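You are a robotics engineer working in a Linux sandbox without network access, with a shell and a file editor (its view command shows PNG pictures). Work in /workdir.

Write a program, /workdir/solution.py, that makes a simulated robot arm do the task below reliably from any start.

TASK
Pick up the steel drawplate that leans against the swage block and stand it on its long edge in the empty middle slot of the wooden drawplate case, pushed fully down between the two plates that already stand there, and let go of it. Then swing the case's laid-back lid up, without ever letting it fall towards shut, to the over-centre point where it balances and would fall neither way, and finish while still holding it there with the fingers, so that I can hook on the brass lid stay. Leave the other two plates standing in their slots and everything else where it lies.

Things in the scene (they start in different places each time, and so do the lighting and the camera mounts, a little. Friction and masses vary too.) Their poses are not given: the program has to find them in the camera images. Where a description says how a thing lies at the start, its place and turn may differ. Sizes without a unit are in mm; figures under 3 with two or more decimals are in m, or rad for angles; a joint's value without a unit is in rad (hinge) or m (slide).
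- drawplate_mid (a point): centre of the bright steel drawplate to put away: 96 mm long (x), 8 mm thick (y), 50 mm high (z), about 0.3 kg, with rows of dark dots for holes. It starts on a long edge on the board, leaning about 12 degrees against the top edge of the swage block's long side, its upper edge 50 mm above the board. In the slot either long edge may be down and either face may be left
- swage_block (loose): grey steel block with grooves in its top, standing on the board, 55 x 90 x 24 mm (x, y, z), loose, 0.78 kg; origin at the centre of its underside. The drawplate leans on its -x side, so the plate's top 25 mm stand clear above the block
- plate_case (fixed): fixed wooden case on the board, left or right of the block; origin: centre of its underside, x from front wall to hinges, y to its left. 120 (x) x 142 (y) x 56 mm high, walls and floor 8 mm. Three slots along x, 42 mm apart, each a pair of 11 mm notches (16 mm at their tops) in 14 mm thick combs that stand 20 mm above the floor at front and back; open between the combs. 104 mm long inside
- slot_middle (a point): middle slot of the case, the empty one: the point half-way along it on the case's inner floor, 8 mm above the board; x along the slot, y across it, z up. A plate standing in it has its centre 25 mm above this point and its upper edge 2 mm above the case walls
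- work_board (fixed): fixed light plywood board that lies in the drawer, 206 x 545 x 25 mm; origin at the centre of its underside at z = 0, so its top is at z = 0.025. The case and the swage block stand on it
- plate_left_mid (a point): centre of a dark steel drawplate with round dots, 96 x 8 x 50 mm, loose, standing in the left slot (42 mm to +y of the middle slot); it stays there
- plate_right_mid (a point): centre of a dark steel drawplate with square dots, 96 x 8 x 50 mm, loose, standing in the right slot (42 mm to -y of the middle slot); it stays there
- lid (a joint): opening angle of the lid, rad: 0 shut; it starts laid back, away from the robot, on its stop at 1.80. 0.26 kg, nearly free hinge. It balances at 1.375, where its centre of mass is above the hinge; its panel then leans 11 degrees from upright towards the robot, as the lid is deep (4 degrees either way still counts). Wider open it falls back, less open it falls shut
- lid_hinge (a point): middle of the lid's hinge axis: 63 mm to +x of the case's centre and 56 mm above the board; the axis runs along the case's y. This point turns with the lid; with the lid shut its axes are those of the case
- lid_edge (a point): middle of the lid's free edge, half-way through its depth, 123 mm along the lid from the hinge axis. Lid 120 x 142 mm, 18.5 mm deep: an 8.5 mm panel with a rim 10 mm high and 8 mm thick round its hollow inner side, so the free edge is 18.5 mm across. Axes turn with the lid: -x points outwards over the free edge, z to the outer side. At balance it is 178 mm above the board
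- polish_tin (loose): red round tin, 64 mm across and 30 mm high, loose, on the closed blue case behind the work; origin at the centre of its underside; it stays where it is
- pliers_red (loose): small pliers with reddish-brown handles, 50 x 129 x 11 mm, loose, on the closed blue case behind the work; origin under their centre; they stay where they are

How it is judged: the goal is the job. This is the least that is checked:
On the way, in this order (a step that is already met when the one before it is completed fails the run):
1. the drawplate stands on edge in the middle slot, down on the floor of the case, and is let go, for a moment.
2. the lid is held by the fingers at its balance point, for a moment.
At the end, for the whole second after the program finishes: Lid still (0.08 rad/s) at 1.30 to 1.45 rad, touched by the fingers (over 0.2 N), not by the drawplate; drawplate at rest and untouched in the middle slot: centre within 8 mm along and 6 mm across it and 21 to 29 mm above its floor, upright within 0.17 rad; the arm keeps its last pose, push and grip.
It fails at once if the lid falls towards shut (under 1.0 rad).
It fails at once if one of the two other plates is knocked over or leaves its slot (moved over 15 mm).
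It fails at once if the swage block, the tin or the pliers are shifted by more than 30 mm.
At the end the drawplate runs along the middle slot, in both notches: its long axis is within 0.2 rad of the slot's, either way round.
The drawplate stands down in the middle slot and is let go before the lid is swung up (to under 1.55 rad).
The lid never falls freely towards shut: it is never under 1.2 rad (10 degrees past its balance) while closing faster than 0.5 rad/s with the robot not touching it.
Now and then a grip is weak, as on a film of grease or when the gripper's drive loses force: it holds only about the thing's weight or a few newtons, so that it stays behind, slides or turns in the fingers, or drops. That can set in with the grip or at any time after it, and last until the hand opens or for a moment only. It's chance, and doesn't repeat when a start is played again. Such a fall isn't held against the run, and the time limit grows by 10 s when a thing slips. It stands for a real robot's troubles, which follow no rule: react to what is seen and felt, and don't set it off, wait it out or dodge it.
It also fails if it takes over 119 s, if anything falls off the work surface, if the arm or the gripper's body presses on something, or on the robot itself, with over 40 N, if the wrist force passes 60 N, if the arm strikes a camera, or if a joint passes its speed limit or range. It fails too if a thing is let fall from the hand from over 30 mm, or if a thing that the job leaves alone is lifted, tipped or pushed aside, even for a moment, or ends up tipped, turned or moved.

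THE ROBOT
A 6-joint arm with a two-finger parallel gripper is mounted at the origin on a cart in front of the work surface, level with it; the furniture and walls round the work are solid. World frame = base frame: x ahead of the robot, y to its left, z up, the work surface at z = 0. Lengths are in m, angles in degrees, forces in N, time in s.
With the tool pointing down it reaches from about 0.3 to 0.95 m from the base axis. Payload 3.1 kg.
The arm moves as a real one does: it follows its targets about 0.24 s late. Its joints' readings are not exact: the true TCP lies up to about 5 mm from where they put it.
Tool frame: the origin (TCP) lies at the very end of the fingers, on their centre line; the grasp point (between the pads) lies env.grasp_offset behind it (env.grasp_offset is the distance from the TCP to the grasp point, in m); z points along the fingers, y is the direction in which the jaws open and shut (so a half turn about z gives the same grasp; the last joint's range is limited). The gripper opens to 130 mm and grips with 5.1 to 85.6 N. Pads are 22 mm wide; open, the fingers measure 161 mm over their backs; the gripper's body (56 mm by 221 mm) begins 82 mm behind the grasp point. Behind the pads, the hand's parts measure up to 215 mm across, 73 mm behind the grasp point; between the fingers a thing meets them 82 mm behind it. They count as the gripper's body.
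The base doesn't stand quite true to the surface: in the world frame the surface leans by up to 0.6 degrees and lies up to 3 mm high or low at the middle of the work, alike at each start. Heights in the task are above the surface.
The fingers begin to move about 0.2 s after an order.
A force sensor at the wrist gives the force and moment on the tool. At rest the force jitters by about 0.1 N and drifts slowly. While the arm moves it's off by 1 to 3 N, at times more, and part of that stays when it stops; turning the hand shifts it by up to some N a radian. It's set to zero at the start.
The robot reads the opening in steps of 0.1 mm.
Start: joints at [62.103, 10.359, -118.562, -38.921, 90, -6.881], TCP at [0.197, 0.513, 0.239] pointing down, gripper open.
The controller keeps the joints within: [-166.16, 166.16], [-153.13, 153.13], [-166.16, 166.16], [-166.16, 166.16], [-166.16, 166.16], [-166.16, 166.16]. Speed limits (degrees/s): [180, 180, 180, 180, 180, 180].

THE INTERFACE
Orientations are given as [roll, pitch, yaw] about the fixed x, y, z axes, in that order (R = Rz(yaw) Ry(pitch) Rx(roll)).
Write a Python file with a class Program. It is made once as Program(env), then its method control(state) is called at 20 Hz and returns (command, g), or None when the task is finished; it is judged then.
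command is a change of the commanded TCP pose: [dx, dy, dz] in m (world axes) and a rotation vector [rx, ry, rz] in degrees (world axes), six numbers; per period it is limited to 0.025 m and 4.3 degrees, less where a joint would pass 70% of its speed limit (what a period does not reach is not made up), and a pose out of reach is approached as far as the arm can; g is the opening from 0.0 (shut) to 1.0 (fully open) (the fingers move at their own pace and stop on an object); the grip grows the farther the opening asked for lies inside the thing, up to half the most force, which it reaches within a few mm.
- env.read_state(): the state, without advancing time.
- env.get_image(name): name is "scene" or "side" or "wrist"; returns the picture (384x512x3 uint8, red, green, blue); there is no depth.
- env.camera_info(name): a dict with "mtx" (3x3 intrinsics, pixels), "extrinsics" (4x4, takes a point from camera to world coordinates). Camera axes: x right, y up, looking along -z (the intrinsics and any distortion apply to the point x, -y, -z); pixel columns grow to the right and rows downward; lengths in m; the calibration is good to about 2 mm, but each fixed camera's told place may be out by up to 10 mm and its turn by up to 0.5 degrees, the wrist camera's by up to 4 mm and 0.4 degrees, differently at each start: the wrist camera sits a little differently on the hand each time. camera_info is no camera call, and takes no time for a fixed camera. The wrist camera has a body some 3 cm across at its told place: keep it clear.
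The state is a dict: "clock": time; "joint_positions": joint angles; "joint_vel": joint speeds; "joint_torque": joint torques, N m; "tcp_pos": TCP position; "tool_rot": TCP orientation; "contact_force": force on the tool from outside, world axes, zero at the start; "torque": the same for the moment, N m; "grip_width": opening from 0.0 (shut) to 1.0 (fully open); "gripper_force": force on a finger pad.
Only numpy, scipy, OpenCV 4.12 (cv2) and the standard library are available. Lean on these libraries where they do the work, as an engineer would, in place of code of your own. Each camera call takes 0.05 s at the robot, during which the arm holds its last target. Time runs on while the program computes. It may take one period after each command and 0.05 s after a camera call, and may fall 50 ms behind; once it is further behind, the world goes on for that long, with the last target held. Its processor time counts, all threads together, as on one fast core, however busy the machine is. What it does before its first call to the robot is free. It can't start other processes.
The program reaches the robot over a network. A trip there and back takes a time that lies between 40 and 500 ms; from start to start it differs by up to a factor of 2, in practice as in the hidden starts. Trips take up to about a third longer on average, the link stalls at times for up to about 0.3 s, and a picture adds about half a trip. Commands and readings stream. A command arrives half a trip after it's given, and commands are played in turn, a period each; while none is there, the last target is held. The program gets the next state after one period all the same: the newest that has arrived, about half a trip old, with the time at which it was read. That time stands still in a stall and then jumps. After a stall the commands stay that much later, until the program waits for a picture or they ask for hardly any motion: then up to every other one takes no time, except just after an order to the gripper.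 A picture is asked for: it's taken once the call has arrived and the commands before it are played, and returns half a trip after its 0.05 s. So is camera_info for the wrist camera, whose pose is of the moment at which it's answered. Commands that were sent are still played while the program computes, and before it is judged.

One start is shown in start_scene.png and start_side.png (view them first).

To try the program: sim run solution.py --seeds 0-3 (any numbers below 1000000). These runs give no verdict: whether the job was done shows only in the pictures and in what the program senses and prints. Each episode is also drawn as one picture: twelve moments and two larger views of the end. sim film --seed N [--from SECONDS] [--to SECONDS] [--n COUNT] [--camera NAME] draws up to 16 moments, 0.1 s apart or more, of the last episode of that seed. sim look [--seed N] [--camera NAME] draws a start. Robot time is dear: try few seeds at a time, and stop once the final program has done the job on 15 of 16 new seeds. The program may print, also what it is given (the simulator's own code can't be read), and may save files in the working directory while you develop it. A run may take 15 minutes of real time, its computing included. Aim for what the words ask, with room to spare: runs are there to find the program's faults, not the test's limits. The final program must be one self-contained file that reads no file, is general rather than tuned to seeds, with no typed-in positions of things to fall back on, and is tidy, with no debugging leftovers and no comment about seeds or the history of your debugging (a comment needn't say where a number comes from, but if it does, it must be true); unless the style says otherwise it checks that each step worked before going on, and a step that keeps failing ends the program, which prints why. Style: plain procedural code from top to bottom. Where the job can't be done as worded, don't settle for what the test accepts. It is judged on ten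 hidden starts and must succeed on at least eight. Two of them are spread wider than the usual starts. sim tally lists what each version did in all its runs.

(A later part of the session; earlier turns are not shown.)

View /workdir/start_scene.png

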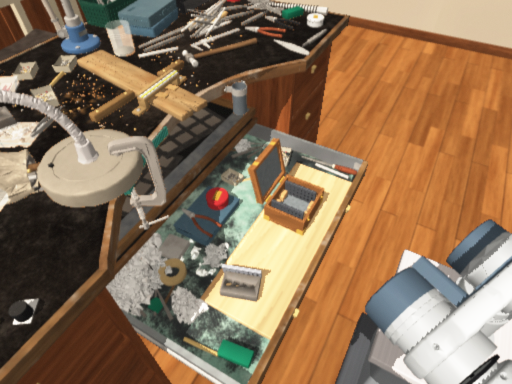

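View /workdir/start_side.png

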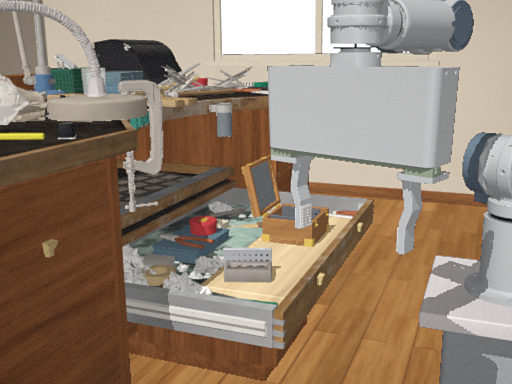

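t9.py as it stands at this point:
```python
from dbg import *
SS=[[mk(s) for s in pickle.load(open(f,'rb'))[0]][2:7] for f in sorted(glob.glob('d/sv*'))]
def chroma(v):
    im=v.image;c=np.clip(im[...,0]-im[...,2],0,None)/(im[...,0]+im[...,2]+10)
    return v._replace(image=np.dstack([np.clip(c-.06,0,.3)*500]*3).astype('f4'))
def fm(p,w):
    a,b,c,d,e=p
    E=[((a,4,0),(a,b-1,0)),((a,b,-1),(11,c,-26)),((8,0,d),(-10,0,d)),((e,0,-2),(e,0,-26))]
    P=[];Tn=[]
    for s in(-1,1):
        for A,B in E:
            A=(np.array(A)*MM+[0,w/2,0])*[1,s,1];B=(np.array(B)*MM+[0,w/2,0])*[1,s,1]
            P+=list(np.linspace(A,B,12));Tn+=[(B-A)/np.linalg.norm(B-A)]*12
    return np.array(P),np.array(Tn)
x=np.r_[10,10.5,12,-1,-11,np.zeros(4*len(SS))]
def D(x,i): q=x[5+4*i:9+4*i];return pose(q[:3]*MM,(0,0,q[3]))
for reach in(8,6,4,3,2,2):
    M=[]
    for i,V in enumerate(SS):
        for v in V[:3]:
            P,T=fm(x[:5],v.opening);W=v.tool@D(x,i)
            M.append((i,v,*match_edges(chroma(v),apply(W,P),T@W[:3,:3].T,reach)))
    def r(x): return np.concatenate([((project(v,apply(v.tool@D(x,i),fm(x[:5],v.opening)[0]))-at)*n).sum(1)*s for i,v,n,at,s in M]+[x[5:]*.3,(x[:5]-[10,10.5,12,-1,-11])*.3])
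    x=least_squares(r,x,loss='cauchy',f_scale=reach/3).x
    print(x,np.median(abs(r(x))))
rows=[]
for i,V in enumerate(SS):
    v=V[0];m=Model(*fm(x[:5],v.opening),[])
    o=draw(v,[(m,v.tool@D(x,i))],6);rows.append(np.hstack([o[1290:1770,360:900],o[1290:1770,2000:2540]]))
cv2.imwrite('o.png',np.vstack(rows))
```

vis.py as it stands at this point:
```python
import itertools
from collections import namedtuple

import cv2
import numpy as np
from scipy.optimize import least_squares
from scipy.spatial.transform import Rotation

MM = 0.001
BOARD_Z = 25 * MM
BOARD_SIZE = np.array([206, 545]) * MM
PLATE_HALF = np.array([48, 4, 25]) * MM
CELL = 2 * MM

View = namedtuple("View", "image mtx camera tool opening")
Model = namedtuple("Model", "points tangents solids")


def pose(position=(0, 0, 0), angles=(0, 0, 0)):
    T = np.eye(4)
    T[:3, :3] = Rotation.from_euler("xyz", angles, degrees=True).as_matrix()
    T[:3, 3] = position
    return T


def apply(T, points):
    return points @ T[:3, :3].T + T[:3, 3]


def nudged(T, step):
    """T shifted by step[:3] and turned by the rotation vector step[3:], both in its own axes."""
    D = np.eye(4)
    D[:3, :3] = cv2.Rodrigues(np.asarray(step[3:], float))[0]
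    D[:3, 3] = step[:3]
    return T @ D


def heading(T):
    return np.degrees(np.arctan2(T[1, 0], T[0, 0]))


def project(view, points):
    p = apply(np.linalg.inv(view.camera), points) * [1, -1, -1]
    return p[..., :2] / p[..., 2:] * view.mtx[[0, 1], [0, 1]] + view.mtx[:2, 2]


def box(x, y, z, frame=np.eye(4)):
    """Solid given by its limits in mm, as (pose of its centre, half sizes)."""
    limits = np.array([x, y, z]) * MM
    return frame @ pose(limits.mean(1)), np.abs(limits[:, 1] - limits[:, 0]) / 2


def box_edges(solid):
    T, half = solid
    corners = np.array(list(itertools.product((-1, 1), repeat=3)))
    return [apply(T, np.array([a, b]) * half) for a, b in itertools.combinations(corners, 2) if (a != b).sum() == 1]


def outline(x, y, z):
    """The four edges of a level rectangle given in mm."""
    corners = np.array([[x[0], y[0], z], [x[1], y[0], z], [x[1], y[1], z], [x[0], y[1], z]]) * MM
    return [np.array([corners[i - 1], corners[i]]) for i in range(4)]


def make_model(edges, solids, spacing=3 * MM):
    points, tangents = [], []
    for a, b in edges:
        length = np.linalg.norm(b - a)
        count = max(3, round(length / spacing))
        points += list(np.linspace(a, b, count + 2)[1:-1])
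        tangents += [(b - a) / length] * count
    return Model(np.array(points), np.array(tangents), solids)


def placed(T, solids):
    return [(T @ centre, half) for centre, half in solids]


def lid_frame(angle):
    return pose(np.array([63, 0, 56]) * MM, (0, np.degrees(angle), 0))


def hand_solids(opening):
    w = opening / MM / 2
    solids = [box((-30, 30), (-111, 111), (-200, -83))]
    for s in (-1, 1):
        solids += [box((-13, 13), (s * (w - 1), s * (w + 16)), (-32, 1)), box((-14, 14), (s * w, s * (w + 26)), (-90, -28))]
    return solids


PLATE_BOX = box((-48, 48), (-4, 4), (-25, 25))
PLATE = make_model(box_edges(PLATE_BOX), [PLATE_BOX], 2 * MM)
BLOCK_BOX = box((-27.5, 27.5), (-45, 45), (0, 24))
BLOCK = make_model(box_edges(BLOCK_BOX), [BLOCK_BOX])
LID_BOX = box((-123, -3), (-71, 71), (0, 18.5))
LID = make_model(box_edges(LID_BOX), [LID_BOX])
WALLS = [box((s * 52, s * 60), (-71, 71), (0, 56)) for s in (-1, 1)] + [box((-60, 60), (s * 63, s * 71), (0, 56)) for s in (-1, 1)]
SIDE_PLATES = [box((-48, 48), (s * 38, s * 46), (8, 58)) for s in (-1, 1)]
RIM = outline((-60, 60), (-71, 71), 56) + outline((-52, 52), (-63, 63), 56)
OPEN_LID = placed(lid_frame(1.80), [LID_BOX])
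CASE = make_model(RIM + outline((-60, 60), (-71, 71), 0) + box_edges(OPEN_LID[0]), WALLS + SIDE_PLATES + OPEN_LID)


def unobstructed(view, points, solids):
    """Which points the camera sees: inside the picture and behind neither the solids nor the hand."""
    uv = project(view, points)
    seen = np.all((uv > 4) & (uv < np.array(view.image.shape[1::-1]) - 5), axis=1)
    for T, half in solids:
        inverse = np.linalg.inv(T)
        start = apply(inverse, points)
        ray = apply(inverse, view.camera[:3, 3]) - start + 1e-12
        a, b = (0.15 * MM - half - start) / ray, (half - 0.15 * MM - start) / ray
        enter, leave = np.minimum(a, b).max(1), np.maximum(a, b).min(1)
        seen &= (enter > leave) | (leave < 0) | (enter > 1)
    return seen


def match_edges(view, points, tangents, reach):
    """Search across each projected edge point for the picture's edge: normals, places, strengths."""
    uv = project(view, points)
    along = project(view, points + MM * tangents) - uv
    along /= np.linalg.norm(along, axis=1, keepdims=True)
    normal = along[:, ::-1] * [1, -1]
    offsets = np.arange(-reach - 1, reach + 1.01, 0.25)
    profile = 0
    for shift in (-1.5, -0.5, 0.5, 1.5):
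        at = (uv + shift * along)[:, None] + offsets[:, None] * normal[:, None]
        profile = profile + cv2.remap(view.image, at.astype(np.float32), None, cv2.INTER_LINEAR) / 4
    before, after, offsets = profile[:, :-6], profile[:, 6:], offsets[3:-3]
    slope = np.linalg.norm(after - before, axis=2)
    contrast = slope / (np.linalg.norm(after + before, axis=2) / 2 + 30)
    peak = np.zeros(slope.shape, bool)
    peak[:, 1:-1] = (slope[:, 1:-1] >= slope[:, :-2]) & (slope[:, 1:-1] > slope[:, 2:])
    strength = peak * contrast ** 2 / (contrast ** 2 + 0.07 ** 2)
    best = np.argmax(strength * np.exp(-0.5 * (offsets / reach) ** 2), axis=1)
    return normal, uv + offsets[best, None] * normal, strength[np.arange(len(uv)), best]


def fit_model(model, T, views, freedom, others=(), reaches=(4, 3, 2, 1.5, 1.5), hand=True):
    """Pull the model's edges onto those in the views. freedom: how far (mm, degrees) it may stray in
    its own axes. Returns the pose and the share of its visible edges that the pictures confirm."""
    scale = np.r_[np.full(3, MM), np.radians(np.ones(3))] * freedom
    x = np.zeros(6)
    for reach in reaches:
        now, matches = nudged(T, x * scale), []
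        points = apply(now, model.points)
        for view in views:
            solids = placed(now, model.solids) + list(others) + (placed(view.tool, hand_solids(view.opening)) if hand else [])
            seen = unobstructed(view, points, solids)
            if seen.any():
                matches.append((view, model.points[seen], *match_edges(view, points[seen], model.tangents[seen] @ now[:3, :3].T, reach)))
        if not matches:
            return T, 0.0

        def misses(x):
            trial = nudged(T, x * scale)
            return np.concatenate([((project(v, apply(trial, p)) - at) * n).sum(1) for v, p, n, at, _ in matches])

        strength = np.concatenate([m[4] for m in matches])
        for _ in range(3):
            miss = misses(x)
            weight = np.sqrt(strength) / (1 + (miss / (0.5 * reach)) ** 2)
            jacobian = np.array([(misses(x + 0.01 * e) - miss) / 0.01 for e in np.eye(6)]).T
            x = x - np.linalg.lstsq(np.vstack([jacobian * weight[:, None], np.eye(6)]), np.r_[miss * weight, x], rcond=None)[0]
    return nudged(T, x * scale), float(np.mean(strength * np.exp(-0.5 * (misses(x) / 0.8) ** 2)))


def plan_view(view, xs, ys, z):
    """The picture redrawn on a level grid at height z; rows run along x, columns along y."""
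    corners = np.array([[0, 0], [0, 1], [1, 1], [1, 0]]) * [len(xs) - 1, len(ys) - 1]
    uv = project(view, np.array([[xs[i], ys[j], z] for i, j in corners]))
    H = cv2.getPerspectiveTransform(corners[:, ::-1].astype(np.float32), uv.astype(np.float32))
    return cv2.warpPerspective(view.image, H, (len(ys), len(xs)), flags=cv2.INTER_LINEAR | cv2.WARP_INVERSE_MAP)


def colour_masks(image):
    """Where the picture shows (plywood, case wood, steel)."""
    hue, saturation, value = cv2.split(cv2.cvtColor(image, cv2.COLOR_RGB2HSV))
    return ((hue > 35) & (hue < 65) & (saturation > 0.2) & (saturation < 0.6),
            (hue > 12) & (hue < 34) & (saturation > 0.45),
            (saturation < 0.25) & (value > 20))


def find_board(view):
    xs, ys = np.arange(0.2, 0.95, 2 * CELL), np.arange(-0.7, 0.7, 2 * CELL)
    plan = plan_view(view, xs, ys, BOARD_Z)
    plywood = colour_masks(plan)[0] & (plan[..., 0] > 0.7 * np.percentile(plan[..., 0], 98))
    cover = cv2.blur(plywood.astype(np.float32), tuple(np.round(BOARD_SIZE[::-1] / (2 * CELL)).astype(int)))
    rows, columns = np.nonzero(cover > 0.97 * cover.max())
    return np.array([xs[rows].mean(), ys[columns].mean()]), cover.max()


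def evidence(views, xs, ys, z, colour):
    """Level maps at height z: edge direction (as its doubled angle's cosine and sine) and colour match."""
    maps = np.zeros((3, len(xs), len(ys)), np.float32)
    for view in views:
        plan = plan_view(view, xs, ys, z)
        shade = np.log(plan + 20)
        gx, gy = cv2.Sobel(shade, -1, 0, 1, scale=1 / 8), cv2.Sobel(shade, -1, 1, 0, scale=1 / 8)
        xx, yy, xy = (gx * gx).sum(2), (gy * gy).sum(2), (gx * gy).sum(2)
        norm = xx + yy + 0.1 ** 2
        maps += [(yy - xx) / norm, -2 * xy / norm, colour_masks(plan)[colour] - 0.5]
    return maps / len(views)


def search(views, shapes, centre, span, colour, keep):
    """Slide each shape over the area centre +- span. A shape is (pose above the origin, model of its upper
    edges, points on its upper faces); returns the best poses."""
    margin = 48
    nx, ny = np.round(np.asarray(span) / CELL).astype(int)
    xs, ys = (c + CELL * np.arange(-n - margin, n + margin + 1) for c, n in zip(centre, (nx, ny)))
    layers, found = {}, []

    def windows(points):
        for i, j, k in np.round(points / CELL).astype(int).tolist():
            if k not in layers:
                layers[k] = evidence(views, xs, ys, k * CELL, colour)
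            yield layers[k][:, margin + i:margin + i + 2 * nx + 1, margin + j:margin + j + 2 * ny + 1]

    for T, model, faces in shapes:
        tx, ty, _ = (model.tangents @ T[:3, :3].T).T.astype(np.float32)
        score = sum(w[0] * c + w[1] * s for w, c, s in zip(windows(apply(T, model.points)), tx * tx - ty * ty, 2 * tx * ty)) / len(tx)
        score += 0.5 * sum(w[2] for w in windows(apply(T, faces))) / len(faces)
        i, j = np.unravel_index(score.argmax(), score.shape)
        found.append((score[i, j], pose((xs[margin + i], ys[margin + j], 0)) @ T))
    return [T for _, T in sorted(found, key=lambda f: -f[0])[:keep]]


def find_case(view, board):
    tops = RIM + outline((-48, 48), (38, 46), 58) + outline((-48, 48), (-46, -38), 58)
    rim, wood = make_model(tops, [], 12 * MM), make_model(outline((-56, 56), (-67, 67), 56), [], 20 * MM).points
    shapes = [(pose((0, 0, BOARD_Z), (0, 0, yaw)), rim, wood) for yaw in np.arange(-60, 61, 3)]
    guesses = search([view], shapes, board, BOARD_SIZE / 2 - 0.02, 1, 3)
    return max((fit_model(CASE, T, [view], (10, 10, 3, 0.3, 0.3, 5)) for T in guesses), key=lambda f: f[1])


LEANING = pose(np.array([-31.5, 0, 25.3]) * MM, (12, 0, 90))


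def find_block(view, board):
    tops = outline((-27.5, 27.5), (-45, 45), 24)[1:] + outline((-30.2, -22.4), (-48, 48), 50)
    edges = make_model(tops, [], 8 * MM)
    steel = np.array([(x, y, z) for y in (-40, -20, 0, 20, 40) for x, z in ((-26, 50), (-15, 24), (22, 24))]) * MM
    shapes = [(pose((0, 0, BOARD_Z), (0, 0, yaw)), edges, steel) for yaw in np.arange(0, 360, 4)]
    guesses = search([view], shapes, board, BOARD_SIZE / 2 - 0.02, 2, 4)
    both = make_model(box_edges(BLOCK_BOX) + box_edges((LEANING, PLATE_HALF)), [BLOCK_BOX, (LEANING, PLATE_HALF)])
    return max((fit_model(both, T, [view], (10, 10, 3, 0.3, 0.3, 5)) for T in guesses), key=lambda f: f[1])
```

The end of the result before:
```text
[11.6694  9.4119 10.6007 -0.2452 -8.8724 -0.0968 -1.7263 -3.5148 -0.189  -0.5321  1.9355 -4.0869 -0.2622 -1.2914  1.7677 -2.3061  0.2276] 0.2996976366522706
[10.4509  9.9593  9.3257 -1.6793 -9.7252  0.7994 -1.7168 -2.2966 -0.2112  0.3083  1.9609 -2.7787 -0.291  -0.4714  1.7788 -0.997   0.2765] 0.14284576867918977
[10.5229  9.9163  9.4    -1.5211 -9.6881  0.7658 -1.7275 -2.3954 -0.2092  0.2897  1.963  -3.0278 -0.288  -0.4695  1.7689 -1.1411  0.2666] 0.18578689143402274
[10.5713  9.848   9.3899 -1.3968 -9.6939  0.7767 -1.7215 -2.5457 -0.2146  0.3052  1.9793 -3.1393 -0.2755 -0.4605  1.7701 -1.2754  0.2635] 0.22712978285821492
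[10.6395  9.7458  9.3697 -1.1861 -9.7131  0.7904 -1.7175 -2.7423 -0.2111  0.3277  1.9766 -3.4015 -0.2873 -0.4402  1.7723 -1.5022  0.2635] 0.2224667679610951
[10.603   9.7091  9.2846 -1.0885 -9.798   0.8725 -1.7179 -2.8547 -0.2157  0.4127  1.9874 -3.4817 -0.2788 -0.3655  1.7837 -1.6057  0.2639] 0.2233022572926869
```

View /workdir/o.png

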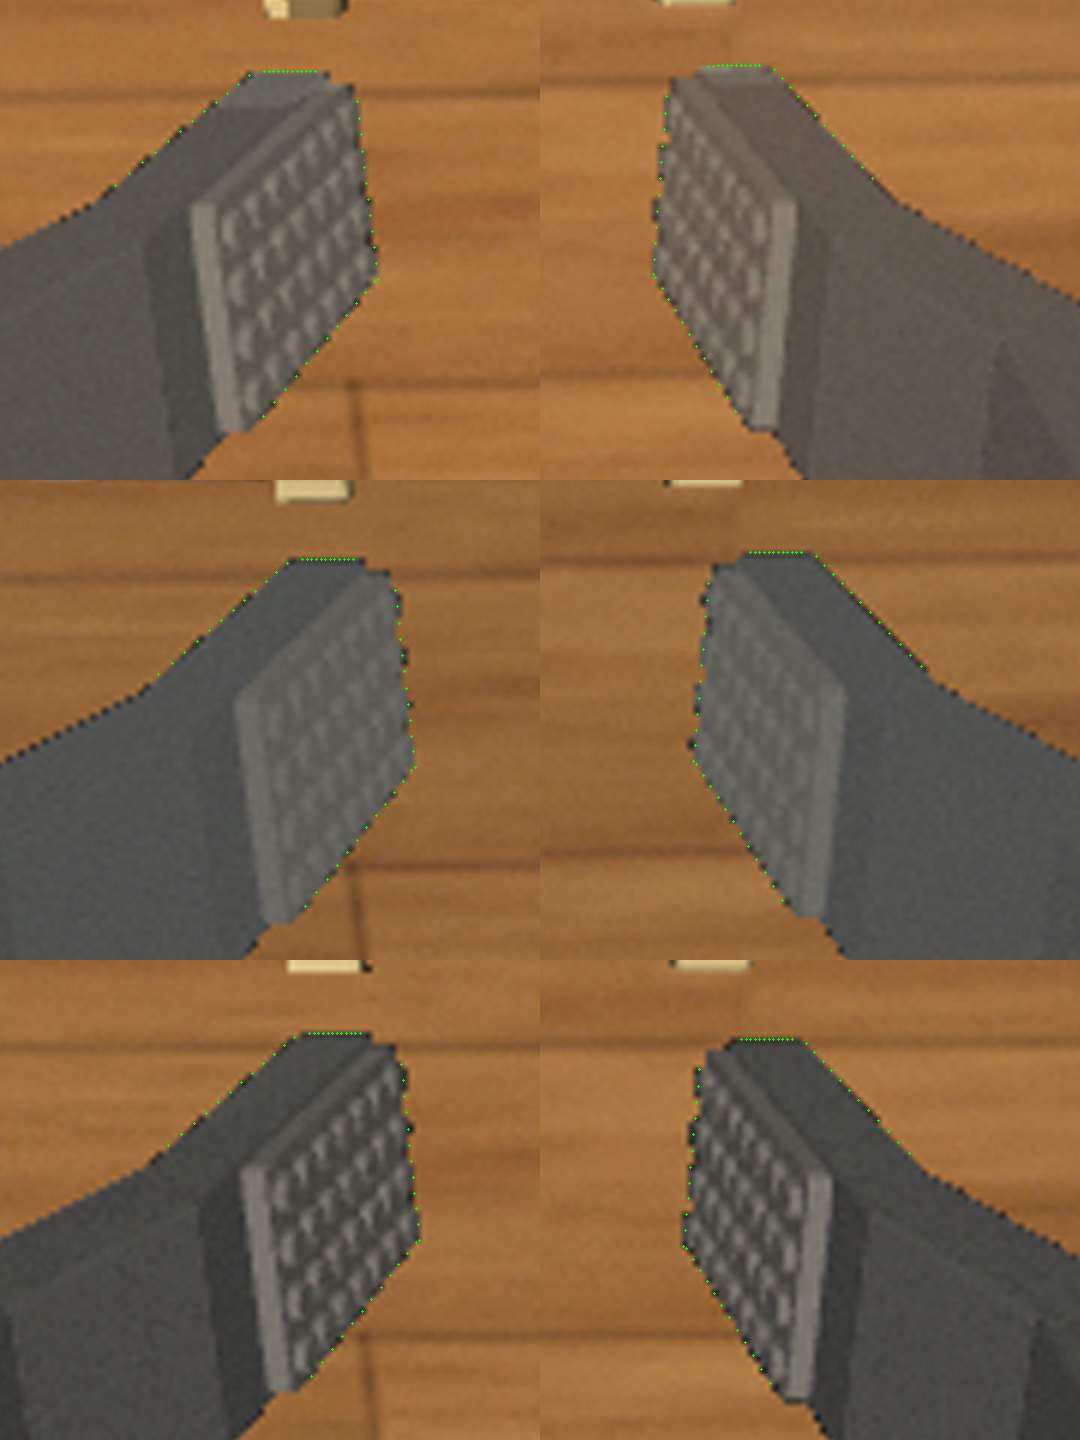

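```bash
cd /workdir; python3 - <<'E'
s=open('t9.py').read()
s=s.replace("a,b,c,d,e=p","a,b,c,d,e,g=p").replace("((8,0,d),(-10,0,d)),((e,0,-2),(e,0,-26))","((8,g,d),(-9,g,d)),((e,g,-2),(e,g,-26))").replace("-1,-11,np","-1,-10,0,np").replace("x[5+4*i:9+4*i]","x[6+4*i:10+4*i]").replace("x[:5]","x[:6]").replace("x[5:]","x[6:]").replace("[10,10.5,12,-1,-11]","[10,10.5,12,-1,-10,0]").replace("V[:3]","V[:1]+V[2:]")
s=s.replace("(8,6,4,3,2,2)","(6,4,3,2,2,2)")
open('t9.py','w').write(s)
E
python3 t9.py
```

```text
[11.6113 10.0366 11.1547 -2.2053 -8.1281 -0.1645 -0.6192 -1.6053 -1.9554 -0.1096 -1.0183  2.009  -2.7025 -0.2427 -1.8102  1.6411 -0.8382  0.1563] 0.28604520667060906
[11.0177 10.2337 10.2278 -3.144  -8.396  -0.3093 -0.0657 -1.7412 -1.6328 -0.2056 -0.5321  2.0799 -2.1549 -0.2473 -1.3011  1.6794 -0.3289  0.2225] 0.180083067180527
[10.9847 10.2979 10.2853 -3.2396 -8.3588 -0.3059 -0.074  -1.7441 -1.4744 -0.207  -0.5654  2.0809 -2.0511 -0.2341 -1.3408  1.683  -0.1902  0.222 ] 0.21916133160316037
[10.9905 10.2913 10.2814 -3.1542 -8.3785 -0.2888 -0.0778 -1.7444 -1.4706 -0.2133 -0.567   2.0787 -2.0843 -0.226  -1.3366  1.6867 -0.2408  0.2278] 0.23244595452224792
[11.0142 10.2774 10.2855 -3.0978 -8.3777 -0.286  -0.0883 -1.7396 -1.4936 -0.2124 -0.5731  2.0827 -2.1141 -0.2339 -1.3346  1.6805 -0.2658  0.2157] 0.23717181772920742
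[10.9904 10.2834 10.2826 -3.1342 -8.3938 -0.289  -0.0769 -1.7455 -1.4591 -0.2179 -0.5613  2.0824 -2.1011 -0.2273 -1.3258  1.6791 -0.2552  0.2244] 0.24150058106898786
```

```bash
cd /workdir; cat > main.py <<'E'


def finger_model(opening):
    w = opening / MM / 2
    edges = [((11, w + 4, 0), (11, w + 9.3, 0)), ((11, w + 10.3, -1), (11, w + 10.3, -26)),
             ((8, w - 0.3, -3.1), (-9, w - 0.3, -3.1)), ((-8.4, w - 0.3, -4), (-8.4, w - 0.3, -26))]
    return make_model([np.array(edge) * [MM, s * MM, MM] for edge in edges for s in (-1, 1)], [], MM)


def mount_error(view):
    """Where the fingers appear, in the tool frame, when the camera's told place is believed."""
    red, blue = view.image[..., 0], view.image[..., 2]
    warmth = 500 * np.clip((red - blue) / (red + blue + 10) - 0.06, 0, 0.3)
    view = view._replace(image=np.dstack([warmth] * 3))
    T, match = fit_model(finger_model(view.opening), view.tool, [view], (4, 4, 4, 0.01, 0.01, 0.5),
                         reaches=(10, 7, 4, 3, 2, 2), hand=False)
    return np.linalg.inv(view.tool) @ T, match


PERIOD = 0.05
FULL_OPENING = 130 * MM
TOOL_DOWN = pose(angles=(180, 0, 0))
GRIP_DEPTH = 18 * MM
SEATED = pose((0, 0, 33 * MM))
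BALANCE, LID_STOP = 1.375, 1.80


class Failed(Exception):
    pass


def tool_pose(arm):
    return pose(arm.state["tcp_pos"], arm.state["tool_rot"])


def opening(arm):
    return arm.state["grip_width"] * FULL_OPENING


def difference(T, origin):
    return np.r_[T[:3, 3] - origin[:3, 3], Rotation.from_matrix(T[:3, :3] @ origin[:3, :3].T).as_rotvec(degrees=True)]


def raised(T, height):
    return pose((0, 0, height)) @ T


def step_to(arm, T):
    command, arm.target = difference(T, arm.target), T
    yield command, arm.grip / FULL_OPENING


def pause(arm, seconds):
    for _ in range(round(seconds / PERIOD)):
        yield from step_to(arm, arm.target)


def settle(arm):
    for tick in range(40):
        error = np.abs(difference(tool_pose(arm), arm.target))
        if np.abs(arm.state["joint_vel"]).max() < 0.3 and error[:3].max() < 0.4 * MM and error[3:].max() < 0.15:
            return
        yield from pause(arm, PERIOD)


def trajectory(start, waypoints, speed, turn_rate):
    """Poses, one per period, along straight lines through the waypoints with rounded corners."""
    knots = np.array([difference(T, start) for T in [start, *waypoints]])
    legs = np.diff(knots, axis=0)
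    times = np.maximum(np.linalg.norm(legs[:, :3], axis=1) / speed, np.linalg.norm(legs[:, 3:], axis=1) / turn_rate)
    times = np.r_[0, np.cumsum(times + 1e-6)]
    ticks = np.arange(-0.3, times[-1] + 0.35, PERIOD)
    path = np.array([np.convolve(np.interp(ticks, times, k), np.ones(6) / 6, "valid") for k in knots.T]).T
    for offset in path[2:]:
        T = np.eye(4)
        T[:3, :3] = Rotation.from_rotvec(offset[3:], degrees=True).as_matrix() @ start[:3, :3]
        T[:3, 3] = start[:3, 3] + offset[:3]
        yield T


def move(arm, *waypoints, speed=0.25, turn_rate=50, stop=None):
    """Move through the waypoints and come to rest; False if stop() cut the move short."""
    for T in trajectory(arm.target, waypoints, speed, turn_rate):
        if stop and stop():
            return False
        yield from step_to(arm, T)
    yield from settle(arm)
    return not (stop and stop())


def set_grip(arm, width):
    arm.grip = width
    yield from pause(arm, 0.6)
    for _ in range(20):
        before = opening(arm)
        yield from pause(arm, 0.15)
        if abs(opening(arm) - before) < 0.3 * MM and (abs(opening(arm) - width) < MM or arm.state["gripper_force"] > 1):
            return


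def look(arm):
    image = arm.env.get_image("wrist").astype(np.float32)
    arm.state = arm.env.read_state()
    tool = tool_pose(arm)
    return View(image, arm.mtx, tool @ arm.mount, tool, opening(arm))


def survey(arm):
    info = arm.env.camera_info("scene")
    board, cover = find_board(View(arm.env.get_image("scene").astype(np.float32), info["mtx"], info["extrinsics"], None, None))
    info = arm.env.camera_info("wrist")
    arm.mtx, arm.mount = info["mtx"], np.linalg.inv(tool_pose(arm)) @ info["extrinsics"]
    overview = pose((board[0] - 0.045, board[1], 0.32)) @ TOOL_DOWN
    yield from move(arm, overview, speed=0.3)
    arm.target = tool_pose(arm)
    view = look(arm)
    error, match = mount_error(view)
    log('mount', error, match)
    arm.mount = np.linalg.inv(error) @ arm.mount
    view = view._replace(camera=view.tool @ arm.mount)
    case, q1 = find_case(view, board)
    block, q2 = find_block(view, board)
    log('case', case, q1); log('block', block, q2)
    return SimpleNamespace(board=board, case=case, block=block, overview=overview)


def facing_out(plate):
    """The same plate pose, with its z up and its x away from the robot."""
    turns = [plate @ pose(angles=a) for a in ((0, 0, 0), (180, 0, 0), (0, 180, 0), (0, 0, 180))]
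    return max(turns, key=lambda T: T[0, 0] + T[2, 2])


def job(arm):
    scene = yield from survey(arm)
    plate = facing_out(scene.block @ LEANING)
    hold = pose((0, 0, 25 * MM - GRIP_DEPTH)) @ TOOL_DOWN
    arm.grip = 40 * MM
    P = pose(plate[:3, 3], (0, 0, heading(plate)))
    yield from move(arm, raised(P @ hold, 0.19), raised(P @ hold, 0.09))
    view = look(arm)
    plate, q = fit_model(PLATE, plate, [view], (10, 10, 2, 1, 0.3, 5), placed(scene.block, BLOCK.solids), (8, 6, 4, 3, 2, 1.5, 1.5))
    log('plate', plate, q)
    arm.grip = 19 * MM
    yield from move(arm, plate @ raised(hold, 0.03))
    view = look(arm)
    plate, q = fit_model(PLATE, plate, [view], (10, 10, 2, 1, 0.3, 5), placed(scene.block, BLOCK.solids))
    log('plate', plate, q)
    yield from move(arm, plate @ hold, speed=0.05)
    yield from set_grip(arm, 6.5 * MM)
    log('grip', None, opening(arm), arm.state['gripper_force'])
    lost = lambda: opening(arm) < 7 * MM and arm.state['gripper_force'] < 1
    above = scene.case @ raised(SEATED, 0.062) @ hold
    side = np.sign(apply(np.linalg.inv(scene.case), plate[:3, 3])[1])
    lifted = raised(arm.target, above[2, 3] - arm.target[2, 3])
    ok = yield from move(arm, plate @ raised(hold, 0.03), lifted, above @ pose((0, -side * 0.12, 0)), above, speed=0.15, stop=lost)
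    view = look(arm)
    if not ok:
        yield from move(arm, raised(arm.target, .12), scene.overview)
        look(arm)
        raise Failed('lost')
    held, q = fit_model(PLATE, view.tool @ np.linalg.inv(hold), [view], (5, 1, 2, 0.5, 3, 0.5))
    log('inhand', np.linalg.inv(view.tool @ np.linalg.inv(hold)) @ held, q)
    scene.case, q = fit_model(CASE, scene.case, [view], (10, 10, 3, 0.3, 0.3, 3), [(held, PLATE_HALF)], (6, 4, 3, 2, 1.5, 1.5))
    log('case', scene.case, q)
    goal = scene.case @ SEATED @ hold
    yield from move(arm, raised(goal, 0.056))
    f0 = arm.state['contact_force'].copy()
    hit = lambda: np.linalg.norm(arm.state['contact_force'] - f0) > 8
    ok = yield from move(arm, raised(goal, 0.004), speed=0.04, stop=hit)
    f0 = arm.state['contact_force'].copy()
    if ok:
        yield from move(arm, raised(goal, -0.005), speed=0.004, stop=lambda: arm.state['contact_force'][2] - f0[2] > 5)
    log('down', np.linalg.inv(goal) @ tool_pose(arm), ok, arm.state['contact_force'] - f0)
    yield from set_grip(arm, 22 * MM)
    arm.grip = 22 * MM
    yield from move(arm, raised(goal, 0.04), speed=0.1)
    arm.grip = 70 * MM
    yield from move(arm, raised(goal, 0.1))
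    view = look(arm)
    scene.case, q = fit_model(CASE, scene.case, [view], (10, 10, 3, 0.3, 0.3, 3))
    log('case', scene.case, q)
    plate, q = fit_model(PLATE, scene.case @ SEATED, [view], (5, 5, 3, 3, 2, 3), placed(scene.case, CASE.solids))
    log('seated', np.linalg.inv(scene.case) @ plate, q)
    # lid
    arm.grip = 44 * MM
    start, width = lid_cage(scene.case, LID_STOP, 7 * MM)
    yield from move(arm, raised(goal, 0.185), start @ pose((0, 0, -0.045)))
    view = look(arm)
    scene.case, q = fit_model(CASE, scene.case, [view], (10, 10, 3, 0.3, 0.3, 3))
    log('case', scene.case, q, width)
    start, width = lid_cage(scene.case, LID_STOP, 7 * MM)
    yield from move(arm, start, speed=0.06)
    for share in np.linspace(0, 1, 100):
        T, arm.grip = lid_cage(scene.case, LID_STOP + (BALANCE - LID_STOP) * share * share * (3 - 2 * share), np.interp(share, (0, 0.2), (7 * MM, 2 * MM)), np.interp(share, (0, 0.2, 0.8, 1), (0, 1, 1, 0)))
        yield from step_to(arm, T)
    yield from set_grip(arm, 17 * MM)
    view = look(arm)
    case, q = fit_model(make_model(RIM, WALLS + SIDE_PLATES), scene.case, [view], (10, 10, 3, 0.3, 0.3, 3), placed(scene.case @ lid_frame(BALANCE), [LID_BOX]))
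    log('case', case, q)
    lid, q = fit_model(LID, case @ lid_frame(BALANCE), [view], (0.5, 2, 0.5, 0.2, 5, 0.3))
    log('lid', np.linalg.inv(case @ lid_frame(BALANCE)) @ lid, q, opening(arm), arm.state['gripper_force'], arm.state['contact_force'])


def lid_cage(case, angle, play, push=0):
    """Tool pose and opening that enclose the lid's free edge, with the fingers leaning as the balanced lid does."""
    frame = lid_frame(BALANCE)
    turn = angle - BALANCE
    outer, inner = apply(np.linalg.inv(frame) @ lid_frame(angle), np.array([[-123, 0, 18.5], [-123, 0, 0]]) * MM)
    tip = outer[0] + 16 * MM
    near = inner[2] - (tip - inner[0]) * np.tan(turn)
    centre = (outer[2] + near) / 2 - push * play
    tool = case @ frame @ pose((tip, 0, centre)) @ np.array([[0, 0, 1, 0], [-1, 0, 0, 0], [0, -1, 0, 0], [0, 0, 0, 1]])
    return tool, outer[2] - near + 2 * play


def run(arm):
    try:
        yield from job(arm)
    except Failed as reason:
        print("Stopped:", reason)


class Program:
    def __init__(self, env):
        self.arm = SimpleNamespace(env=env, state=None, target=None, grip=FULL_OPENING)
        self.steps = run(self.arm)

    def control(self, state):
        self.arm.state = state
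        if self.arm.target is None:
            self.arm.target = tool_pose(self.arm)
        return next(self.steps, None)
E
cat > tail.py <<'E'

import pickle as _pk, time as _t
np.set_printoptions(precision=3,suppress=True,linewidth=200)
_D=dict(views=[],log=[],ev=[]);_A=[]
def log(n,T,*a):
    _D['ev'].append((n,T,a,len(_D['views'])-1))
    print('%.1f'%_A[0].state['clock'],n,'' if T is None else str((T[:3,3]*1000).round(1))+str(Rotation.from_matrix(T[:3,:3]).as_euler('xyz',degrees=True).round(1)),*[np.round(x,4) for x in a])
_look=look
def look(arm):
    v=_look(arm);_D['views'].append((v.image.astype('u1'),)+tuple(v)[1:]);return v
_P=Program
class Program(_P):
    def control(s,st):
        _A[:]=[s.arm]
        r=_P.control(s,st);_D['log'].append((st,s.arm.target,s.arm.grip))
        if r is None:
            n='d/r_%d.pkl'%(_t.time()*1000%1e9);_pk.dump(_D,open(n,'wb'));print(n)
        return r
E
sed -i 's/^from collections import namedtuple/from collections import namedtuple\nfrom types import SimpleNamespace/' vis.py
cat vis.py main.py tail.py > dev.py
python3 - <<'E'
from dev import *
for a in (1.8,1.6,1.375):
    T,w=lid_cage(np.eye(4),a,.002);print(T,w,np.linalg.det(T))
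E
```

```text
[[ 0.    -0.981  0.195  0.099]
 [-1.     0.     0.     0.   ]
 [ 0.    -0.195 -0.981  0.153]
 [ 0.     0.     0.     1.   ]] 0.03154782162391449 0.9999999999999999
[[ 0.    -0.981  0.195  0.077]
 [-1.     0.     0.     0.   ]
 [ 0.    -0.195 -0.981  0.161]
 [ 0.     0.     0.     1.   ]] 0.026640372601828857 0.9999999999999999
[[ 0.    -0.981  0.195  0.051]
 [-1.     0.     0.     0.   ]
 [ 0.    -0.195 -0.981  0.163]
 [ 0.     0.     0.     1.   ]] 0.0225 0.9999999999999999
```

```bash
cd /workdir; sim run dev.py --seeds 0-2
```

```text
seed 0: stopped at 25.47 s: the program stopped with an error, or used up its computing time (25.47 s, 0.4 s of it while the program computed)
  peaks (forces smoothed over 0.04 s; joint_speed as a share of its limit): {'wrist_N': 8.52, 'joint_speed': 0.42}
  printed:
    Traceback (most recent call last):
      File "/workdir/dev.py", line 495, in control
        r=_P.control(s,st);_D['log'].append((st,s.arm.target,s.arm.grip))
      File "/workdir/dev.py", line 480, in control
        return next(self.steps, None)
      File "/workdir/dev.py", line 466, in run
        yield from job(arm)
      File "/workdir/dev.py", line 421, in job
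        log('down', np.linalg.inv(goal) @ tool_pose(arm), ok, arm.state['contact_force'] - f0)
        ~~~^^^^^^^^^^^^^^^^^^^^^^^^^^^^^^^^^^^^^^^^^^^^^^^^^^^^^^^^^^^^^^^^^^^^^^^^^^^^^^^^^^^
      File "/workdir/dev.py", line 487, in log
        print('%.1f'%_A[0].state['clock'],n,'' if T is None else str((T[:3,3]*1000).round(1))+str(Rotation.from_matrix(T[:3,:3]).as_euler('xyz',degrees=True).round(1)),*[np.round(x,4) for x in a])
                                                                                                                                                                          ~~~~~~~~^^^^^
    numpy._core._exceptions._UFuncOutputCastingError: Cannot cast ufunc 'multiply' output from dtype('float64') to dtype('bool') with casting rule 'same_kind'
    5.7 mount [-0.5  2.  -2.1][ 0.   0.  -0.3] 0.9478
    5.7 case [450.1  51.7  24.7][  0.1   0.5 -13.7] 0.8037
    5.7 block [ 456.8 -221.7   21. ][  0.1   0.1 107. ] 0.7032
    9.7 plate [ 468.3 -251.6   46.9][-12.    0.1  16.7] 0.699
    12.1 plate [ 468.9 -252.6   47.7][-11.7   0.   16.3] 0.8841
    14.7 grip  0.0078 42.7347
    19.1 inhand [-0.1  0.1  0.3][ 0.3  0.2 -0.3] 0.7156
    19.1 case [450.1  50.3  23.3][  0.3   0.5 -13.8] 0.7855
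seed 1: stopped at 26.58 s: the program stopped with an error, or used up its computing time (26.58 s, 0.38 s of it while the program computed)
  peaks (forces smoothed over 0.04 s; joint_speed as a share of its limit): {'wrist_N': 9.35, 'joint_speed': 0.29}
  printed:
    Traceback (most recent call last):
      File "/workdir/dev.py", line 495, in control
        r=_P.control(s,st);_D['log'].append((st,s.arm.target,s.arm.grip))
      File "/workdir/dev.py", line 480, in control
        return next(self.steps, None)
      File "/workdir/dev.py", line 466, in run
        yield from job(arm)
      File "/workdir/dev.py", line 421, in job
        log('down', np.linalg.inv(goal) @ tool_pose(arm), ok, arm.state['contact_force'] - f0)
        ~~~^^^^^^^^^^^^^^^^^^^^^^^^^^^^^^^^^^^^^^^^^^^^^^^^^^^^^^^^^^^^^^^^^^^^^^^^^^^^^^^^^^^
      File "/workdir/dev.py", line 487, in log
        print('%.1f'%_A[0].state['clock'],n,'' if T is None else str((T[:3,3]*1000).round(1))+str(Rotation.from_matrix(T[:3,:3]).as_euler('xyz',degrees=True).round(1)),*[np.round(x,4) for x in a])
                                                                                                                                                                          ~~~~~~~~^^^^^
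    numpy._core._exceptions._UFuncOutputCastingError: Cannot cast ufunc 'multiply' output from dtype('float64') to dtype('bool') with casting rule 'same_kind'
    5.5 mount [-0.1 -1.7 -1.6][ 0.  -0.  -0.2] 0.9443
    5.5 case [ 430.9 -162.    23.1][ 0.2  0.7 13.2] 0.78
    5.5 block [462.3  90.1  20.8][ 0.1 -0.1 90.1] 0.7448
    8.6 plate [462.1  57.2  45.9][-12.    0.2   0.2] 0.8028
    10.7 plate [461.9  55.9  44.7][-12.4   0.3   0.1] 0.8197
    14.6 grip  0.0078 42.779
    18.3 inhand [-0.3  0.4 -1.3][ 0.   0.3 -0.3] 0.6696
    18.3 case [ 432.  -162.6   24.8][ 0.2  0.6 13.1] 0.8215
seed 2: stopped at 28.99 s: the program stopped with an error, or used up its computing time (28.99 s, 0.38 s of it while the program computed)
  peaks (forces smoothed over 0.04 s; joint_speed as a share of its limit): {'wrist_N': 12.68, 'joint_speed': 0.32}
  printed:
    Traceback (most recent call last):
      File "/workdir/dev.py", line 495, in control
        r=_P.control(s,st);_D['log'].append((st,s.arm.target,s.arm.grip))
      File "/workdir/dev.py", line 480, in control
        return next(self.steps, None)
      File "/workdir/dev.py", line 466, in run
        yield from job(arm)
      File "/workdir/dev.py", line 421, in job
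        log('down', np.linalg.inv(goal) @ tool_pose(arm), ok, arm.state['contact_force'] - f0)
        ~~~^^^^^^^^^^^^^^^^^^^^^^^^^^^^^^^^^^^^^^^^^^^^^^^^^^^^^^^^^^^^^^^^^^^^^^^^^^^^^^^^^^^
      File "/workdir/dev.py", line 487, in log
        print('%.1f'%_A[0].state['clock'],n,'' if T is None else str((T[:3,3]*1000).round(1))+str(Rotation.from_matrix(T[:3,:3]).as_euler('xyz',degrees=True).round(1)),*[np.round(x,4) for x in a])
                                                                                                                                                                          ~~~~~~~~^^^^^
    numpy._core._exceptions._UFuncOutputCastingError: Cannot cast ufunc 'multiply' output from dtype('float64') to dtype('bool') with casting rule 'same_kind'
    6.1 mount [-1.3  1.7 -0.2][0.  0.  0.2] 0.958
    6.1 case [454.8 110.7  23.6][ -0.4   0.4 -11.4] 0.8231
    6.1 block [ 444.6 -117.1   21. ][ 0.1  0.1 85.7] 0.8774
    9.9 plate [ 442.4 -147.5   46.5][-12.6  -0.1  -4.9] 0.8135
    12.8 plate [ 442.9 -148.4   46.8][-12.3  -0.2  -5.5] 0.8255
    15.7 grip  0.0078 42.7285
    20.0 inhand [-0.9  0.2 -1.1][-0.3  1.1 -0.2] 0.7783
    20.0 case [454.9 110.4  23.3][ -0.4   0.4 -11.3] 0.7903
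seed 0 drawn, picture: /workdir/pics/film_8_0.png
seed 1 drawn, picture: /workdir/pics/film_8_1.png
seed 2 drawn, picture: /workdir/pics/film_8_2.png
3 run
```

```bash
cd /workdir; python3 - <<'E'
s=open('tail.py').read()
s=s.replace("np.round(x,4) for","x if isinstance(x,(bool,np.bool_,str)) else np.round(x,4) for")
s=s.replace("r=_P.control(s,st);_D","try: r=_P.control(s,st)\n        except Exception:\n            import traceback;print(traceback.format_exc()[-900:]);r=None\n        _D")
open('tail.py','w').write(s)
E
cat vis.py main.py tail.py > dev.py; sim run dev.py --seeds 3-6
```

```text
seed 3: ran (41.63 s, 0.36 s of it while the program computed)
  peaks (forces smoothed over 0.04 s; joint_speed as a share of its limit): {'wrist_N': 17.87, 'joint_speed': 0.31}
  printed:
    5.7 mount [ 1.8  1.1 -2.6][ 0. -0. -0.] 0.9411
    5.7 case [ 457.1 -118.6   25.2][-0.2  0.4  2.6] 0.8268
    5.7 block [448.1  60.4  22.5][ 0.1 -0.  75.9] 0.7697
    8.8 plate [444.4  27.7  47. ][-12.    0.2 -14. ] 0.6594
    10.9 plate [442.5  27.2  47.1][-12.5   0.2 -14. ] 0.6671
    13.5 grip  0.0078 42.7935
    17.0 inhand [-1.7  0.5  0. ][ 0.7  0.2 -0.4] 0.4229
    17.0 case [ 457.4 -120.3   24.4][-0.   0.7  2.6] 0.7887
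    22.9 down [0.6 0.2 1.5][-0.   0.1 -0. ] True [-0.754  0.251  5.076]
    27.7 case [ 457.3 -120.    24.5][0.1 0.6 2.7] 0.7063
    27.7 seated [-0.8 -0.  32. ][ 0.9 -0.7  0. ] 0.7224
    31.7 case [ 458.  -120.2   23.2][-0.1  0.4  2.7] 0.7567 0.0415
    40.1 case [ 458.  -120.2   23.8][-0.1  0.4  2.6] 0.7469
    40.1 lid [0.2 0.8 0.5][-0.1 -0.3  0.2] 0.7811 0.0178 32.5178 [ 0.283 -2.077 -1.291]
    d/r_221982057.pkl
seed 4: ran (46.28 s, 0.3 s of it while the program computed)
  peaks (forces smoothed over 0.04 s; joint_speed as a share of its limit): {'wrist_N': 11.53, 'joint_speed': 0.32}
  printed:
    5.7 mount [2.3 1.1 1.8][ 0.  -0.  -0.2] 0.9488
    5.7 case [458.1  19.5  24.7][ -0.3   0.4 -11.7] 0.872
    5.7 block [ 461.  -224.8   20.6][ 0.   0.  85.4] 0.7068
    9.5 plate [ 462.8 -255.7   46.4][-12.3   0.2  -4.7] 0.8262
    12.0 plate [ 462.8 -256.6   46.6][-11.8   0.   -5.7] 0.8286
    14.6 grip  0.0078 42.7486
    18.8 inhand [-0.4  0.2 -0.3][-0.   0.2 -0.3] 0.7895
    18.8 case [458.5  18.6  23.3][ -0.3   0.5 -11.6] 0.8392
    27.1 down [ 1.4 -0.2  3.5][-0.   0.3 -0. ] True [-3.407  0.101 13.963]
    32.1 case [458.4  19.1  23.4][ -0.2   0.5 -11.7] 0.7842
    32.1 seated [ 1.8  0.4 31.3][-0.6 -1.   0.2] 0.7733
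    36.2 case [459.2  18.6  23.8][ -0.2   0.2 -11.6] 0.7869 0.0415
    44.8 case [458.9  19.3  23.6][ -0.2   0.2 -11.6] 0.857
    44.8 lid [0.1 0.2 0.1][-0.1  0.2  0.3] 0.7788 0.0177 31.8038 [ 4.429  3.176 -0.806]
    d/r_221986893.pkl
seed 5: ran (42.64 s, 0.33 s of it while the program computed)
  peaks (forces smoothed over 0.04 s; joint_speed as a share of its limit): {'wrist_N': 37.09, 'joint_speed': 0.31}
  printed:
    6.0 mount [0.4 1.6 1.5][-0.   0.   3.1] 0.5494
    6.0 case [ 433.8 -167.9   25. ][-0.1  0.4 -2.9] 0.8379
    6.0 block [452.5 124.2  22.9][-0.1  0.  60.1] 0.8325
    9.7 plate [437.   94.1  47.8][-12.5   0.  -29.7] 0.8001
    12.2 plate [435.9  93.5  47.1][-12.1   0.1 -29.5] 0.878
    15.4 grip  0.0078 42.7656
    19.8 inhand [ 0.2  1.1 -0. ][0.4 0.8 0.6] 0.8114
    19.8 case [ 433.5 -170.7   25.3][-0.3  0.  -2.4] 0.4585
    22.4 down [  0.7   0.5 -45.8][-0.   0.1 -0. ] False [0. 0. 0.]
    27.7 case [ 433.5 -170.6   25.4][-0.4 -0.2 -2.8] 0.4789
    27.7 seated [ 1.5 -0.4 32.1][ 0.2 -0.5  1.1] 0.32
    32.1 case [ 432.9 -171.9   22.9][-0.6 -0.  -2.2] 0.3842 0.0415
    41.1 case [ 431.1 -170.9   16.5][-0.6 -0.1 -2.9] 0.6281
    41.1 lid [ 0.   0.3 -0.2][ 0.   0.3 -0.1] 0.196 0.0182 42.4542 [ 0.493 -2.613  1.065]
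    d/r_221989534.pkl
seed 6: ran (43.9 s, 0.35 s of it while the program computed)
  peaks (forces smoothed over 0.04 s; joint_speed as a share of its limit): {'wrist_N': 21.78, 'joint_speed': 0.38}
  printed:
    6.2 mount [ 1.4  2.1 -3.9][ 0.   0.  -0.2] 0.9661
    6.2 case [444.7  40.9  24.7][-0.1  0.5 -3.4] 0.8219
    6.2 block [ 437.9 -135.2   22.2][-0.1 -0.1 95.2] 0.7199
    10.0 plate [ 440.4 -167.2   45.1][-12.1  -0.1   5.4] 0.6957
    12.8 plate [ 443.7 -168.4   43.4][-11.3  -0.1   5.4] 0.5818
    16.8 grip  0.0078 42.7209
    21.0 inhand [-1.1 -0.  -0.9][-0.3  3.1  0. ] 0.4813
    21.0 case [444.7  39.5  23.5][-0.   0.7 -3.4] 0.8485
    23.5 down [  0.    0.  -42.3][-0.   0.1 -0. ] False [0. 0. 0.]
    29.1 case [444.8  40.4  23.7][-0.1  0.6 -3.4] 0.7883
    29.1 seated [-1.7  0.2 35.9][ 0.7 -0.6 -0.5] 0.8981
    33.5 case [445.5  40.5  23.1][-0.   0.3 -3.2] 0.7946 0.0415
    42.4 case [445.3  40.5  23.6][-0.1  0.3 -3.3] 0.8509
    42.4 lid [0.2 0.7 0.2][-0.  -0.1  0.3] 0.8264 0.0178 32.159 [-0.416 -5.763 -1.068]
    d/r_221988288.pkl
seed 3 drawn, picture: /workdir/pics/film_12_3.png
seed 4 drawn, picture: /workdir/pics/film_12_4.png
seed 5 drawn, picture: /workdir/pics/film_12_5.png
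seed 6 drawn, picture: /workdir/pics/film_12_6.png
4 run
```

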